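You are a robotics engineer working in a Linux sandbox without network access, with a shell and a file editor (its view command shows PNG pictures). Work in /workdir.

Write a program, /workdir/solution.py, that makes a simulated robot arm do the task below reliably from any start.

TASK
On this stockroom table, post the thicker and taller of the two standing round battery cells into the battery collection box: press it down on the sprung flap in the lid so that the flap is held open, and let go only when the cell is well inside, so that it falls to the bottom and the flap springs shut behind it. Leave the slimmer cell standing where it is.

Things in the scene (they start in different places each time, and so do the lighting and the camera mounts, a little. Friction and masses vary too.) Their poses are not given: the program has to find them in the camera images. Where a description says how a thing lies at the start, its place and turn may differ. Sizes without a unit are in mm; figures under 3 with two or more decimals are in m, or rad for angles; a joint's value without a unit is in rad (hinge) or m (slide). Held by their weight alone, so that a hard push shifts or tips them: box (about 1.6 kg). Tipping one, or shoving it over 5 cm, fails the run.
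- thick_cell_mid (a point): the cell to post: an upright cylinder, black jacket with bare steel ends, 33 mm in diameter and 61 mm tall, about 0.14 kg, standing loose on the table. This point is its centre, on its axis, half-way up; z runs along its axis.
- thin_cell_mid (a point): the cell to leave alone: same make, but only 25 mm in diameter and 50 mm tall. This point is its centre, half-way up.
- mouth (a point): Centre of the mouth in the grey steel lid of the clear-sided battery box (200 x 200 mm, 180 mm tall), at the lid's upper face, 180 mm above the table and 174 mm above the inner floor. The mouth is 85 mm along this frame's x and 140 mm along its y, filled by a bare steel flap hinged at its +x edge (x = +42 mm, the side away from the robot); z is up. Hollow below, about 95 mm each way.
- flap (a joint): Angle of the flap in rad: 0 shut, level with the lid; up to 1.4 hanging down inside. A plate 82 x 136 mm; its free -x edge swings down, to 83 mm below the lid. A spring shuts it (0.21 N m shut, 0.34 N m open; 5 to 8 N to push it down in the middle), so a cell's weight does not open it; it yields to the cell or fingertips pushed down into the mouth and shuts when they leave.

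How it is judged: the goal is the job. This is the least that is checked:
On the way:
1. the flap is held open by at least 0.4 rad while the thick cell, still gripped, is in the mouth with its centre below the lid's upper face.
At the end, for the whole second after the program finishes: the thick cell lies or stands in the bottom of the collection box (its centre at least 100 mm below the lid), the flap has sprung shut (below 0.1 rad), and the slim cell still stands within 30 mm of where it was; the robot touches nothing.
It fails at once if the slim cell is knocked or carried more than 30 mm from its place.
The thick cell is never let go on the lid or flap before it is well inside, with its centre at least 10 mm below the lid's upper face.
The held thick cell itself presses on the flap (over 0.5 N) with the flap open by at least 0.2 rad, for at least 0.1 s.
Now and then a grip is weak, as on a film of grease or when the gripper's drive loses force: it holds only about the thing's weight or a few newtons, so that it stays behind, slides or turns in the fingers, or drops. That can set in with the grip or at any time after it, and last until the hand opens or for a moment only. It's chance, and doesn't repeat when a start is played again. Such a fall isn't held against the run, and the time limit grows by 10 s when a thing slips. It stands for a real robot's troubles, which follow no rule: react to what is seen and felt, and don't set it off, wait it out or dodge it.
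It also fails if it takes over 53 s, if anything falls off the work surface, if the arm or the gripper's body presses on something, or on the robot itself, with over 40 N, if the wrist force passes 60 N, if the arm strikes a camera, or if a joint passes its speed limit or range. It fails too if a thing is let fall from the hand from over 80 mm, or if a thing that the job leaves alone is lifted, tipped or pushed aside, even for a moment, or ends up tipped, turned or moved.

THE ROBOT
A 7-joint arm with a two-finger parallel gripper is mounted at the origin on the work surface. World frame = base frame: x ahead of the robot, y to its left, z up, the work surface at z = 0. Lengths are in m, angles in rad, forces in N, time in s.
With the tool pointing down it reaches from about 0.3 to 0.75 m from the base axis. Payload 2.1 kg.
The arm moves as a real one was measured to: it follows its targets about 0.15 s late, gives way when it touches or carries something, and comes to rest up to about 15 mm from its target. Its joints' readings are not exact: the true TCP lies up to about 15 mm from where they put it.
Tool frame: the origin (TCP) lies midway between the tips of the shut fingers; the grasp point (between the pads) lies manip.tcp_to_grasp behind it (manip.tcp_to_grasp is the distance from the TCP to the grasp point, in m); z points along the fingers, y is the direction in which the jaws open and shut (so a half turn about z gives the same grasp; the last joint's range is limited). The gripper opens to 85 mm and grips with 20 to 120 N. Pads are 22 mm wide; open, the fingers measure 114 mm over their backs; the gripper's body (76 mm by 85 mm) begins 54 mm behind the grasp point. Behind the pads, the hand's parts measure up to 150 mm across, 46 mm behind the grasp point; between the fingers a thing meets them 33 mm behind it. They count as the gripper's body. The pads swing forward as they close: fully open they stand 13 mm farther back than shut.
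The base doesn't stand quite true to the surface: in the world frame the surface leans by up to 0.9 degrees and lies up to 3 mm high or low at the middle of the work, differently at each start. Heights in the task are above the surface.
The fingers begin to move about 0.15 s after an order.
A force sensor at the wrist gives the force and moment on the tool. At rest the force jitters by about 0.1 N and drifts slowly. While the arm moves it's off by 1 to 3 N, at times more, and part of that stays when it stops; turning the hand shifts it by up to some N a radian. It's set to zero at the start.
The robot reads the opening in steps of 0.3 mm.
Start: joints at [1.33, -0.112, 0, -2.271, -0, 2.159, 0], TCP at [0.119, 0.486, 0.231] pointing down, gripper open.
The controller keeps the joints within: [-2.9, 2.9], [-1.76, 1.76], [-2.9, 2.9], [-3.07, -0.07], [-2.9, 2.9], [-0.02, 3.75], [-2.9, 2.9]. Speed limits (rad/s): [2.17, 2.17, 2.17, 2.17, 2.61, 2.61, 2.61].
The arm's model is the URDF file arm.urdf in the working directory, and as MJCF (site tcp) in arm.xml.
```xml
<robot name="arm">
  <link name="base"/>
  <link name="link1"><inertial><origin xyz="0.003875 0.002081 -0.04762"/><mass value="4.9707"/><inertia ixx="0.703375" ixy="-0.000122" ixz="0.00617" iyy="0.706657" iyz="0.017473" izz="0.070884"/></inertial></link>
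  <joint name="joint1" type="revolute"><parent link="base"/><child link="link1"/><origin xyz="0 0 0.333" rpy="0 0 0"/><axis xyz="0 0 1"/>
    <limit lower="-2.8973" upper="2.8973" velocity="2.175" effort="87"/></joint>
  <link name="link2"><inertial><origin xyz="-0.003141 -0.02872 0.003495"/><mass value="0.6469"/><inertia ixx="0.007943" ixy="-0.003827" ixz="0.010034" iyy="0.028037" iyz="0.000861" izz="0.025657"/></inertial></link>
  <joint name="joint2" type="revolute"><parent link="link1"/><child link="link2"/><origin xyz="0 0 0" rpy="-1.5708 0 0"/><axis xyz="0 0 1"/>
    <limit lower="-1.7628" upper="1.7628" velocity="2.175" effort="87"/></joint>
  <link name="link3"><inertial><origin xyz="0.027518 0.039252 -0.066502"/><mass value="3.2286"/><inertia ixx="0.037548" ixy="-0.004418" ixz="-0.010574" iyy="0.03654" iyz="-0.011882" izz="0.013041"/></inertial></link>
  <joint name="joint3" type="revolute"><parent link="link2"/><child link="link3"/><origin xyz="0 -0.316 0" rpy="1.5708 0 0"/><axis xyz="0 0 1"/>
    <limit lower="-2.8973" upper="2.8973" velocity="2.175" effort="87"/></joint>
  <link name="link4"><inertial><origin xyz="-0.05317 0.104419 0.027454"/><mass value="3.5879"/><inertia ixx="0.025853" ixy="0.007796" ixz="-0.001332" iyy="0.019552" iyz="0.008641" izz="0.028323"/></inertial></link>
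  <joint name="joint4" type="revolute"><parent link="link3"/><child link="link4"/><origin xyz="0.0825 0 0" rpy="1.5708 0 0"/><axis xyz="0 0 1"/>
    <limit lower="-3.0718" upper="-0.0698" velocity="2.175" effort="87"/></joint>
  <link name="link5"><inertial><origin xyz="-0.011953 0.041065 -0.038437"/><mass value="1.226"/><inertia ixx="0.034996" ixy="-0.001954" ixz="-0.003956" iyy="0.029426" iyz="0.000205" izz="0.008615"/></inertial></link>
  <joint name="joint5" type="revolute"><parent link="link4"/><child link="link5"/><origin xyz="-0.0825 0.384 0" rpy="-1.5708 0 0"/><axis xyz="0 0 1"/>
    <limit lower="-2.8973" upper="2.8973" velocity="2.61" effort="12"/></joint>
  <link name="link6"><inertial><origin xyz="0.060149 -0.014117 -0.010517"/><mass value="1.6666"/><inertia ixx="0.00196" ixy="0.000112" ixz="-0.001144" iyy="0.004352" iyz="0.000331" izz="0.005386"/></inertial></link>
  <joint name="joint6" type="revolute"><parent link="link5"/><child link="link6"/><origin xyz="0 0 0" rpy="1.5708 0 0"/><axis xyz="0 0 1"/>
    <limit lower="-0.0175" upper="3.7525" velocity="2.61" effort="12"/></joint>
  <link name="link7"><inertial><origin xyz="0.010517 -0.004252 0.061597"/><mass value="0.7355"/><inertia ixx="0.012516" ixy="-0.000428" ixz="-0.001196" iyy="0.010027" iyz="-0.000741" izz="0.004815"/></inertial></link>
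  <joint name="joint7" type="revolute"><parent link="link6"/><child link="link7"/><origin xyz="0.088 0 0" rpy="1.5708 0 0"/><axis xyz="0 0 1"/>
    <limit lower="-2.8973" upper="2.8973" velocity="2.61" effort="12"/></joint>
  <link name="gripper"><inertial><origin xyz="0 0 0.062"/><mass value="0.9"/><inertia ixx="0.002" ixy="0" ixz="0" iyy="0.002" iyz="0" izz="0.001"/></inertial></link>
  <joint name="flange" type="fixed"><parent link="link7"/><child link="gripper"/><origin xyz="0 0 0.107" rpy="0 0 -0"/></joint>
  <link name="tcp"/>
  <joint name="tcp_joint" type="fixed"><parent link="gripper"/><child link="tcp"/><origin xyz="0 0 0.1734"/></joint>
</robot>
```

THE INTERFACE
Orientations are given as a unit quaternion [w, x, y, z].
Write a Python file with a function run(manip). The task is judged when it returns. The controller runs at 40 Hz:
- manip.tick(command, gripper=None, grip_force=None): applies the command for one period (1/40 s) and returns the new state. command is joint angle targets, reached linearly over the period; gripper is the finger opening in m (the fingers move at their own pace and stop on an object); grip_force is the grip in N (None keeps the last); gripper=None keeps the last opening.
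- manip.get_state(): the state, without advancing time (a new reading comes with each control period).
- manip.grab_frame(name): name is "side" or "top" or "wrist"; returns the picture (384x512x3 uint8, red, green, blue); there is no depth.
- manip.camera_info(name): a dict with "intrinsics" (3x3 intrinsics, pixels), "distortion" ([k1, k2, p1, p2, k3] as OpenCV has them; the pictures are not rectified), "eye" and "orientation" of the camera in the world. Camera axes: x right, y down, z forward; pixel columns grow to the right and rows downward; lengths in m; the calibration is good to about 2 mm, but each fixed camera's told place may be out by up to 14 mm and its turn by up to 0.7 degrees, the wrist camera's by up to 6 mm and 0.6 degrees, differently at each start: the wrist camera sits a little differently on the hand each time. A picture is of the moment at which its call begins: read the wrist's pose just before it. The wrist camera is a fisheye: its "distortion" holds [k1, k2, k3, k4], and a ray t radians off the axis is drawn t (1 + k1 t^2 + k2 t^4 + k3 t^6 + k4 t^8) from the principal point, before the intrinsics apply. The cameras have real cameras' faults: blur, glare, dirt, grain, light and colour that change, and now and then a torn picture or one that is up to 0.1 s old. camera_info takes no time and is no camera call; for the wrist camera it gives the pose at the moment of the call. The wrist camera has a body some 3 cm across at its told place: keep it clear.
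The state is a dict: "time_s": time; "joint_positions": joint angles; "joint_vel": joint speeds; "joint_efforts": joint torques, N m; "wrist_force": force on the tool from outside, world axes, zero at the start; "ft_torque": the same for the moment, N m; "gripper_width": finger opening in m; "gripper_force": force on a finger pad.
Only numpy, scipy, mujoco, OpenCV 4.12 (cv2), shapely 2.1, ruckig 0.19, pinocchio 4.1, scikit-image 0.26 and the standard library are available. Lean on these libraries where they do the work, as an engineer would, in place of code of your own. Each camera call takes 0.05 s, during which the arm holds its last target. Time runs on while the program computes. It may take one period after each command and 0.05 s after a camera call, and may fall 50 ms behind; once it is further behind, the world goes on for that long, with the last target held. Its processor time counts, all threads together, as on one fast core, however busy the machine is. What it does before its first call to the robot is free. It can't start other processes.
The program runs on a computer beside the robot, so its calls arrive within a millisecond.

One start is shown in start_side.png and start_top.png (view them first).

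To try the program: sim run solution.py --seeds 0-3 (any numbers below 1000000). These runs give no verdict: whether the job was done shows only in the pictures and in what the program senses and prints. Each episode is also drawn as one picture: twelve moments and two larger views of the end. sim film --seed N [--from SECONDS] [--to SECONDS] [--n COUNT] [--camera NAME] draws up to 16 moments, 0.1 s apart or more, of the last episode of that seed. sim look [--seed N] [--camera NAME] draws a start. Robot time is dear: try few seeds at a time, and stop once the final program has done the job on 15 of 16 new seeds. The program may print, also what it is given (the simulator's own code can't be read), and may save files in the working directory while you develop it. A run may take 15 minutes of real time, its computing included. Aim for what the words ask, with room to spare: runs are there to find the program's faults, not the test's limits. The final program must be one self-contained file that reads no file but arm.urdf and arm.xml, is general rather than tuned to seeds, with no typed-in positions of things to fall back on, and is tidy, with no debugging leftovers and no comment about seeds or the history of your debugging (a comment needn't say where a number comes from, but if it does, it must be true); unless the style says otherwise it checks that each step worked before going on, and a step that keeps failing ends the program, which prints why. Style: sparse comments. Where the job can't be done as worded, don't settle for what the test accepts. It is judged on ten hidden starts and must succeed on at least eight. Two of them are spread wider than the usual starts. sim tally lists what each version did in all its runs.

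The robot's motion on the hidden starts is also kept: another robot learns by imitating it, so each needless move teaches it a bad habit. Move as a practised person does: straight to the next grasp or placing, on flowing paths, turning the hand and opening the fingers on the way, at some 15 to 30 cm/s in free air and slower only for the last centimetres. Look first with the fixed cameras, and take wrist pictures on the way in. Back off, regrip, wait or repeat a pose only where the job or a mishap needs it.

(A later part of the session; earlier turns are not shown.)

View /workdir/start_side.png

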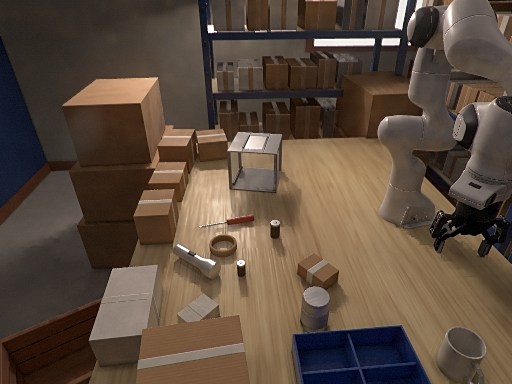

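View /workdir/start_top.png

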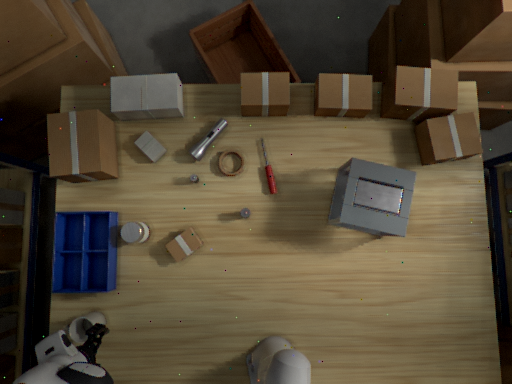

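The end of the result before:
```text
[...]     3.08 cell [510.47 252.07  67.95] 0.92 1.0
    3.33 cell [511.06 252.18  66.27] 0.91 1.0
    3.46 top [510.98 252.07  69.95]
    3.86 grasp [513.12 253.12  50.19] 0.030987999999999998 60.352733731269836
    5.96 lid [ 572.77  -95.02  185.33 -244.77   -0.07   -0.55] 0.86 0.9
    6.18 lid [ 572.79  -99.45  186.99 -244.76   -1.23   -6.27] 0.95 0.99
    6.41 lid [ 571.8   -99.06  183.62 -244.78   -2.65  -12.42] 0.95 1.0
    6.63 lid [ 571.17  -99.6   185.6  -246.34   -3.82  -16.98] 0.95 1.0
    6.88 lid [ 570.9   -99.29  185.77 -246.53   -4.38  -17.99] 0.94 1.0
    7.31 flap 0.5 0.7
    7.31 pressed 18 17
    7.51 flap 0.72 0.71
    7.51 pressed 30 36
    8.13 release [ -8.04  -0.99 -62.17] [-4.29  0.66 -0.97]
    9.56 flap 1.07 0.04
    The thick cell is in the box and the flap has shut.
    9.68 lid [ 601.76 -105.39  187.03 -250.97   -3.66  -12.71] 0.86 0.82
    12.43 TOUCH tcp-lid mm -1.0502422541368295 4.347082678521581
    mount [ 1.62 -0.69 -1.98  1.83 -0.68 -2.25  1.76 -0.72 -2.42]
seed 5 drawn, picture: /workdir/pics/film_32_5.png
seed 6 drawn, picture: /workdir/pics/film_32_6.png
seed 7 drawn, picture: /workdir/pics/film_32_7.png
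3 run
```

```bash
cd /workdir; python3 dev/show.py 5 4.2 10.2 3 | cut -c1-175; sim film --seed 5 --from 7.4 --to 10.0 --n 16 --camera wrist
```

View /workdir/pics/part_2_5.png

```text
4.22 [432.  201.5  43.3] v  2 err [-0.1 -0.1 -0.2] tilt [ 0. -0.] trim [ 4.2 -1.8  3.7] F [ 0.7 -0.2  0.1] M [-0.7  3.8 -0.9] w45.5 0
4.30 [432.1 201.6  43.4] v  9 err [ 0.  -0.  -0.1] tilt [ 0.1 -0. ] trim [ 4.2 -1.8  3.7] F [-0.1  0.6  0.9] M [34.1 20.4 -0.8] w34.0 1
4.38 [433.3 201.9  44.7] v  9 err [1.2 0.3 1.2] tilt [0.2 0.1] trim [ 4.1 -1.8  3.7] F [ 1.4 -0.2  0.1] M [ 4.8 -5.1 -2.1] w30.2 89
4.45 [433.3 201.9  44.7] v  0 err [1.2 0.3 1.2] tilt [0.2 0.1] trim [ 3.8 -1.9  3.4] F [ 0.8  0.  -0.6] M [-0.3  1.9 -1.4] w30.2 89
4.53 [433.3 201.9  44.7] v  1 err [1.2 0.3 1.1] tilt [0.2 0.1] trim [ 3.5 -1.9  3.2] F [ 0.6 -0.2 -0.6] M [-0.4  2.5 -1.2] w30.2 89
4.60 [433.6 202.1  45.3] v 25 err [ 1.6  0.5 -0.4] tilt [0.3 0.1] trim [ 3.2 -2.   3.1] F [ 0.7 -0.3 -1.9] M [-4.2  8.6 -1.1] w30.2 89
4.67 [435.2 202.8  48.7] v 80 err [ 3.1  1.2 -3.7] tilt [0.5 0.2] trim [ 2.8 -2.2  3.1] F [ 0.9 -0.2 -3.5] M [-3.6  7.6 -1.9] w30.2 89
4.75 [437.6 203.6  57.4] v166 err [ 5.4  2.3 -6.7] tilt [0.7 0.3] trim [ 1.9 -2.5  3.3] F [-0.1  1.6 -3.1] M [-2.1 11.1 -2.3] w30.2 89
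4.83 [441.  204.2  73.1] v257 err [ 8.7  3.4 -7.7] tilt [0.8 0.3] trim [ 0.4 -3.   3.6] F [-0.6  0.9 -5.4] M [ 3.4  5.3 -0.6] w30.2 89
4.90 [444.  203.3  94.8] v318 err [11.3  3.7 -6.1] tilt [0.9 0.3] trim [-1.8 -3.7  3.7] F [ 0.5  2.5 -3.3] M [ 4.8 -4.6 -0.9] w30.2 89
4.97 [444.9 200.5 119.6] v339 err [11.6  2.9 -2.2] tilt [0.8 0.3] trim [-4.4 -4.3  3.9] F [-0.5  1.6 -2.9] M [ 2.7 -5.3 -0.9] w30.2 89
5.05 [443.4 196.1 144.5] v332 err [9.2 1.2 1.9] tilt [0.7 0.2] trim [-6.9 -4.9  4. ] F [ 0.5  2.2 -1.7] M [ 4.  -1.4 -0.7] w30.2 89
5.12 [440.4 190.7 167.9] v313 err [ 5.  -0.6  4.7] tilt [0.5 0.2] trim [-8.6 -5.1  3.9] F [2.4 1.3 0.3] M [ 1.4  2.9 -0.8] w30.2 89
5.20 [437.5 184.3 189.6] v296 err [ 0.6 -2.2  6. ] tilt [0.4 0.1] trim [-9.3 -5.2  3.8] F [ 1.3 -0.1 -0.8] M [ 4.4  8.7 -0.4] w30.2 89
5.28 [436.  176.8 210. ] v286 err [-2.9 -3.7  6.4] tilt [0.3 0.1] trim [-9.  -5.   3.7] F [ 0.4  0.6 -1.4] M [ 4.  10.1  0.3] w30.2 89
5.35 [436.5 168.1 229.5] v284 err [-4.8 -4.9  6.4] tilt [0.3 0.1] trim [-8.  -4.7  3.5] F [ 0.4  2.4 -2.4] M [ 3.9  9.9 -0.4] w30.2 89
5.42 [438.9 158.  248.1] v283 err [-5.4 -5.7  6.5] tilt [0.4 0.1] trim [-6.6 -4.3  3.2] F [-0.3  0.5 -1.9] M [ 3.8  9.9 -0.1] w30.2 89
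5.50 [442.8 146.5 265.5] v281 err [-5.1 -5.9  6.5] tilt [0.4 0.2] trim [-5.1 -3.9  2.9] F [-0.4  1.2 -0.8] M [ 5.5  7.4 -0.3] w30.2 89
5.58 [447.8 133.3 280.9] v277 err [-4.5 -5.7  6.5] tilt [0.4 0.2] trim [-3.7 -3.6  2.4] F [ 2.4  0.7 -1.3] M [ 6.9  5.7 -1.2] w30.2 89
5.65 [453.6 118.1 293.7] v276 err [-3.6 -5.3  6.1] tilt [0.4 0.2] trim [-2.4 -3.5  1.6] F [-1.   0.7 -0.7] M [ 8.5  5.7 -0.9] w30.2 89
5.72 [459.3 100.2 302.3] v274 err [-3.6 -5.7  4.6] tilt [0.2 0.1] trim [-1.2 -3.3  0.7] F [1.7 2.9 1.7] M [ 8.6  0.  -1.6] w30.2 89
5.80 [464.4  80.4 305.4] v280 err [-4.5 -6.7  0.7] tilt [-0.2 -0. ] trim [-0.1 -2.9  0.2] F [ 0.1 -0.6  2.1] M [-0.4  6.8 -0.8] w30.2 89
5.88 [470.8  60.1 305.1] v286 err [-4.5 -7.4 -3.6] tilt [-0.5 -0.1] trim [ 1.3 -2.3  0.4] F [-0.6 -1.7  0.6] M [-1.7  9.4 -1.9] w30.2 89
5.95 [478.5  40.1 303.9] v284 err [-3.2 -7.5 -6.1] tilt [-0.6 -0.2] trim [ 2.6 -1.8  1.5] F [-1.  -0.7 -0.6] M [-1.   0.5 -2.9] w30.2 89
6.03 [487.   20.6 303.6] v282 err [-1.2 -7.  -6.2] tilt [-0.6 -0.2] trim [ 3.6 -1.3  2.9] F [ 0.6 -1.4 -1.9] M [-1.6  0.5 -0.7] w30.2 89
6.10 [495.6   1.3 304.3] v281 err [ 1.  -6.3 -4.8] tilt [-0.5 -0.2] trim [ 4.1 -1.   4.1] F [ 0.6  0.3 -1.4] M [-0.5 -0.2 -1.3] w30.2 89
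6.17 [503.6 -18.2 305.3] v279 err [ 2.6 -5.8 -2.6] tilt [-0.3 -0.2] trim [ 4.1 -0.9  4.9] F [ 2.1 -1.4 -0.6] M [ 0.5 -1.8 -2.7] w30.2 89
6.25 [510.4 -37.9 305.4] v277 err [ 2.9 -5.7 -0.5] tilt [-0.2 -0.2] trim [ 3.9 -0.9  5.2] F [ 0.3 -0.1 -0.8] M [-2.6 -0.2 -2.2] w30.2 89
6.33 [516.2 -57.7 303.9] v273 err [ 2.4 -5.7  1.1] tilt [-0.1 -0.2] trim [ 3.6 -0.7  4.9] F [-1.  -0.3 -0.4] M [-4.6  1.  -1. ] w30.2 89
6.45 [524.5 -87.8 295.7] v232 err [ 1.3 -6.7  1.1] tilt [-0.1 -0.3] trim [ 3.5 -0.2  4.2] F [ 1.  -2.5 -1.7] M [-25.   -3.   -2.1] w30.2 89
6.53 [ 528.1 -100.4  288.1] v180 err [ 0.4 -5.3  1.1] tilt [-0.3 -0.2] trim [3.4 0.7 3.5] F [ 1.7 -2.5 -2. ] M [-18.    1.8  -2. ] w30.2 89
6.65 [ 533.8 -113.2  271.8] v178 err [ 0.6 -4.5 -2.7] tilt [-0.6 -0.2] trim [3.4 1.7 3. ] F [2.4 0.5 1.3] M [-4.7 -4.7 -1.9] w30.2 89
6.72 [ 535.9 -118.   259.6] v169 err [-0.9 -1.2 -1.2] tilt [-1.  -0.1] trim [3.5 2.3 3.2] F [ 0.2 -2.   0.4] M [-10.5  -1.7  -3.3] w30.2 89
6.80 [ 537.9 -121.1  248.8] v125 err [ 1.  -1.8 -6.6] tilt [-1.4 -0.1] trim [3.5 2.7 4.1] F [ 0.3 -1.3 -2.8] M [-10.9   0.7  -1.7] w30.2 89
6.92 [ 541.6 -122.3  241.7] v 19 err [ 3.5 -0.1 -8.8] tilt [-1.2 -0.1] trim [3.  2.9 5.8] F [ 1.  -0.6 -2.9] M [-8.  -7.  -2.1] w30.2 89
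7.00 [ 542.5 -121.3  242.8] v 26 err [ 4.3  0.9 -6.6] tilt [-1.  -0.1] trim [2.1 2.8 7.5] F [ 1.3  0.1 -1.5] M [ 0.7 -2.8 -1.2] w30.2 89
7.12 [ 542.3 -120.9  241.8] v 59 err [ 5.1  1.3 -1. ] tilt [-0.8 -0.2] trim [1.  2.6 8.2] F [ 0.3 -1.1  0.5] M [-6.4 -4.7 -2.4] w30.2 89
7.20 [ 540.5 -120.5  236.1] v 92 err [3.3 1.7 2. ] tilt [-0.8 -0.2] trim [-0.   2.2  8.3] F [ 0.2  0.6 -0.2] M [-0.4 -3.7 -1.8] w30.2 89
7.28 [ 538.3 -120.7  229.1] v 91 err [1.1 1.9 0.2] tilt [-0.7 -0.2] trim [-0.6  1.8  8.4] F [ 0.7 -1.2 -0.4] M [-2.3  4.6 -1.6] w30.2 89
7.40 [ 536.2 -121.7  221. ] v 38 err [-1.   1.1 -1.7] tilt [-0.4 -0.3] trim [-0.6  1.5  8.5] F [ 0.2 -1.3  1.4] M [ 6.7 18.7 -1.9] w30.2 90
7.47 [ 536.7 -122.2  220. ] v 15 err [-0.4  0.6  1.4] tilt [-0.2 -0.3] trim [-0.4  1.3  8.8] F [-0.1  0.1  5.1] M [12.4 38.9 -1.7] w30.2 90
7.60 [ 537.5 -122.8  218.5] v 28 err [ 0.9 -0.   6.5] tilt [ 0.1 -0.4] trim [-0.4  1.2  8.5] F [-0.1  0.4  6.6] M [28.7 29.  -0.9] w30.2 90
7.67 [ 537.4 -122.7  215.9] v 37 err [0.8 0.  9.6] tilt [ 0.4 -0.4] trim [-0.6  1.2  7.3] F [0.3 0.5 6.5] M [23.7  5.2  0.4] w30.2 90
7.75 [ 537.3 -122.6  212.8] v 49 err [0.8 0.  9.3] tilt [ 0.6 -0.4] trim [-0.7  1.1  6.1] F [0.7 0.1 6.9] M [ 2.1  1.7 -1.4] w30.2 90
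7.83 [ 536.  -122.6  208.3] v 76 err [-0.3 -0.2  9.3] tilt [ 0.6 -0.4] trim [-0.9  1.2  4.5] F [-0.4 -0.4  6.6] M [ 4.8 29.3 -1.7] w30.2 90
7.95 [ 531.9 -122.3  196.8] v115 err [-4.4  0.1  5.6] tilt [ 0.1 -0.3] trim [-0.6  1.2  3.2] F [-1.   0.1  5.5] M [11.8 72.6 -2.3] w30.2 90
8.03 [ 529.8 -122.1  188. ] v117 err [-6.5  0.3  4.5] tilt [-0.3 -0.1] trim [0.5 1.2 2.6] F [-1.5  1.1  4.2] M [13.7 85.2 -1.7] w30.2 90
8.15 [ 528.9 -121.7  173.6] v116 err [-7.4  0.7 -1.7] tilt [-0.7  0. ] trim [2.1 1.1 2.5] F [-2.1 -0.7  2.6] M [16.7 91.5 -0.5] w30.2 90
8.22 [ 529.1 -121.7  165. ] v113 err [-7.2  0.7 -0.8] tilt [-0.8  0.1] trim [3.8 0.9 2.8] F [-1.6  0.6  1.7] M [15.2 96.  -0.7] w30.2 90
8.30 [ 529.9 -121.7  156.4] v116 err [-6.4  0.7 -3. ] tilt [-0.8  0.1] trim [5.4 0.7 3.2] F [-2.   0.9  2.5] M [15.  95.3 -0.3] w30.2 90
8.38 [ 531.  -121.9  147.7] v116 err [-5.3  0.5 -3.4] tilt [-0.7  0.1] trim [6.7 0.6 3.5] F [-1.8 -0.2  0.6] M [14.6 95.  -1.6] w30.2 90
8.45 [ 531.6 -121.9  138.9] v117 err [-4.8  0.4 -4.1] tilt [-0.7  0.1] trim [7.8 0.5 3.9] F [-2.5  0.9 -0.9] M [ 21.1 117.8   0. ] w30.2 90
8.53 [ 532.1 -122.   130.9] v 93 err [-4.2  0.4 -5.7] tilt [-0.7  0.1] trim [8.9 0.4 4.6] F [-3.5  0.5 -1.6] M [ 20.1 117.5   0.4] w30.2 90
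8.60 [ 533.5 -122.3  125.1] v 65 err [-2.8  0.1 -6.4] tilt [-0.6  0.1] trim [9.7 0.3 5.6] F [-3.   1.6 -0.3] M [ 19.6 114.5  -0.6] w30.2 90
8.68 [ 535.2 -122.7  121.5] v 41 err [-1.1 -0.3 -5.4] tilt [-0.4  0.1] trim [10.2  0.4  6.7] F [-2.5  0.6 -0.9] M [ 19.2 112.   -1.2] w30.2 90
8.75 [ 536.6 -123.   119.7] v 22 err [ 0.3 -0.6 -3.7] tilt [-0.1  0. ] trim [10.4  0.5  7.7] F [-2.4  0.3 -0.5] M [ 18.9 113.9  -0.8] w30.2 90
8.82 [ 537.5 -123.1  119.3] v  2 err [ 1.1 -0.7 -1.3] tilt [-0. -0.] trim [10.2  0.6  8.3] F [-3.7  0.3 -1.3] M [ 16.6 128.3   0.2] w30.2 89
8.90 [ 538.1 -123.2  119.5] v 26 err [ 1.7 -0.8 -0.5] tilt [ 0.1 -0. ] trim [10.   0.8  8.6] F [ 0.2 -0.1 -0.3] M [-0.2 18.2 -2.5] w36.1 0
8.97 [ 538.7 -124.   120.6] v 18 err [ 2.4 -1.6  0.6] tilt [ 0.3 -0.1] trim [9.5 1.  8.6] F [-4.4 -0.5  1. ] M [ 15.6 131.1   9.3] w45.5 2
9.05 [ 539.  -124.   121.5] v  7 err [ 2.7 -1.6  1.5] tilt [ 0.4 -0.1] trim [8.9 1.4 8.4] F [-4.6 -0.1  0.6] M [  3.4 142.3   9.4] w46.0 2
9.12 [ 539.3 -123.8  122.2] v 10 err [ 3.  -1.4  2.2] tilt [ 0.4 -0.1] trim [8.3 1.7 8. ] F [-4.9  0.4  0.3] M [  4.7 154.4   4.6] w46.0 2
9.20 [ 539.7 -123.7  123.3] v 26 err [ 3.4 -1.3  2.8] tilt [ 0.5 -0.1] trim [7.6 2.  7.5] F [-5.  -0.  -0.9] M [ 11.6 162.8   2. ] w46.0 2
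9.28 [ 540.1 -123.5  126.5] v 63 err [ 3.8 -1.1  2.6] tilt [ 0.7 -0.1] trim [6.8 2.3 7.2] F [-4.7 -0.1 -1.2] M [ 15.4 156.5   2.2] w46.0 2
9.35 [ 540.  -123.1  133.3] v123 err [ 3.7 -0.7  1.1] tilt [ 0.9 -0.1] trim [6.  2.5 7.1] F [-3.6  1.4 -1. ] M [ 16.7 150.3   0.8] w46.0 2
9.43 [ 540.  -122.8  145.3] v191 err [ 3.7 -0.4  0.8] tilt [ 1.  -0.2] trim [5.2 2.6 7. ] F [-5.1  1.3 -1.2] M [ 15.7 137.5   1.4] w46.0 2
9.50 [ 540.7 -122.8  161.6] v235 err [ 4.3 -0.4  3.6] tilt [ 1.2 -0.2] trim [4.3 2.7 6.9] F [-2.9 -0.8 -0.3] M [ 9.3 95.7 -0.1] w46.0 2
9.57 [ 541.7 -122.9  179.6] v239 err [ 5.3 -0.5  8.2] tilt [ 1.5 -0.2] trim [3.2 2.8 6.7] F [-2.9 -1.3  2.7] M [-11.8  88.8  -6.4] w46.0 1
9.65 [ 542.7 -122.9  196.7] v208 err [ 6.4 -0.5 11.8] tilt [ 1.9 -0.3] trim [2.  3.  6.2] F [ 1.8 -1.2  2. ] M [-3.6  3.6 -2.8] w46.0 0
9.72 [ 542.4 -122.7  210.7] v170 err [ 6.1 -0.3 12.3] tilt [ 1.9 -0.3] trim [0.5 3.1 5.5] F [2.6 0.  0.6] M [-2.2  7.8 -0.7] w46.0 0
9.80 [ 541.  -122.3  222.6] v150 err [ 4.7  0.1 10.7] tilt [ 1.6 -0.2] trim [-0.8  3.1  4.8] F [ 0.9 -1.7  0.1] M [-3.5  8.8 -1.9] w46.0 0
9.88 [ 539.4 -121.9  233.1] v130 err [3.1 0.4 8.7] tilt [ 1.2 -0.1] trim [-1.7  3.1  3.9] F [ 0.3 -0.1  0.4] M [-4.3  6.6 -1.8] w46.0 0
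9.95 [ 537.9 -121.6  241.3] v 84 err [1.6 0.8 7.9] tilt [ 0.8 -0. ] trim [-2.3  2.9  2.6] F [-0.1 -0.2  1.1] M [-4.4  4.3 -1.5] w46.0 0
10.03 [ 536.2 -121.2  244.5] v 20 err [-0.1  1.2  7.2] tilt [0.3 0.1] trim [-2.5  2.7  0.9] F [ 0.2 -0.3  2.2] M [-3.7  6.4 -2.2] w46.0 0
10.20 [ 534.5 -120.8  238.3] v 41 err [-1.8  1.6  0.3] tilt [-0.4  0.2] trim [-2.4  2.4 -0.5] F [ 0.9 -0.  -0.3] M [-3.8  3.1 -1.8] w46.0 0
picture: /workdir/pics/part_2_5.png
```

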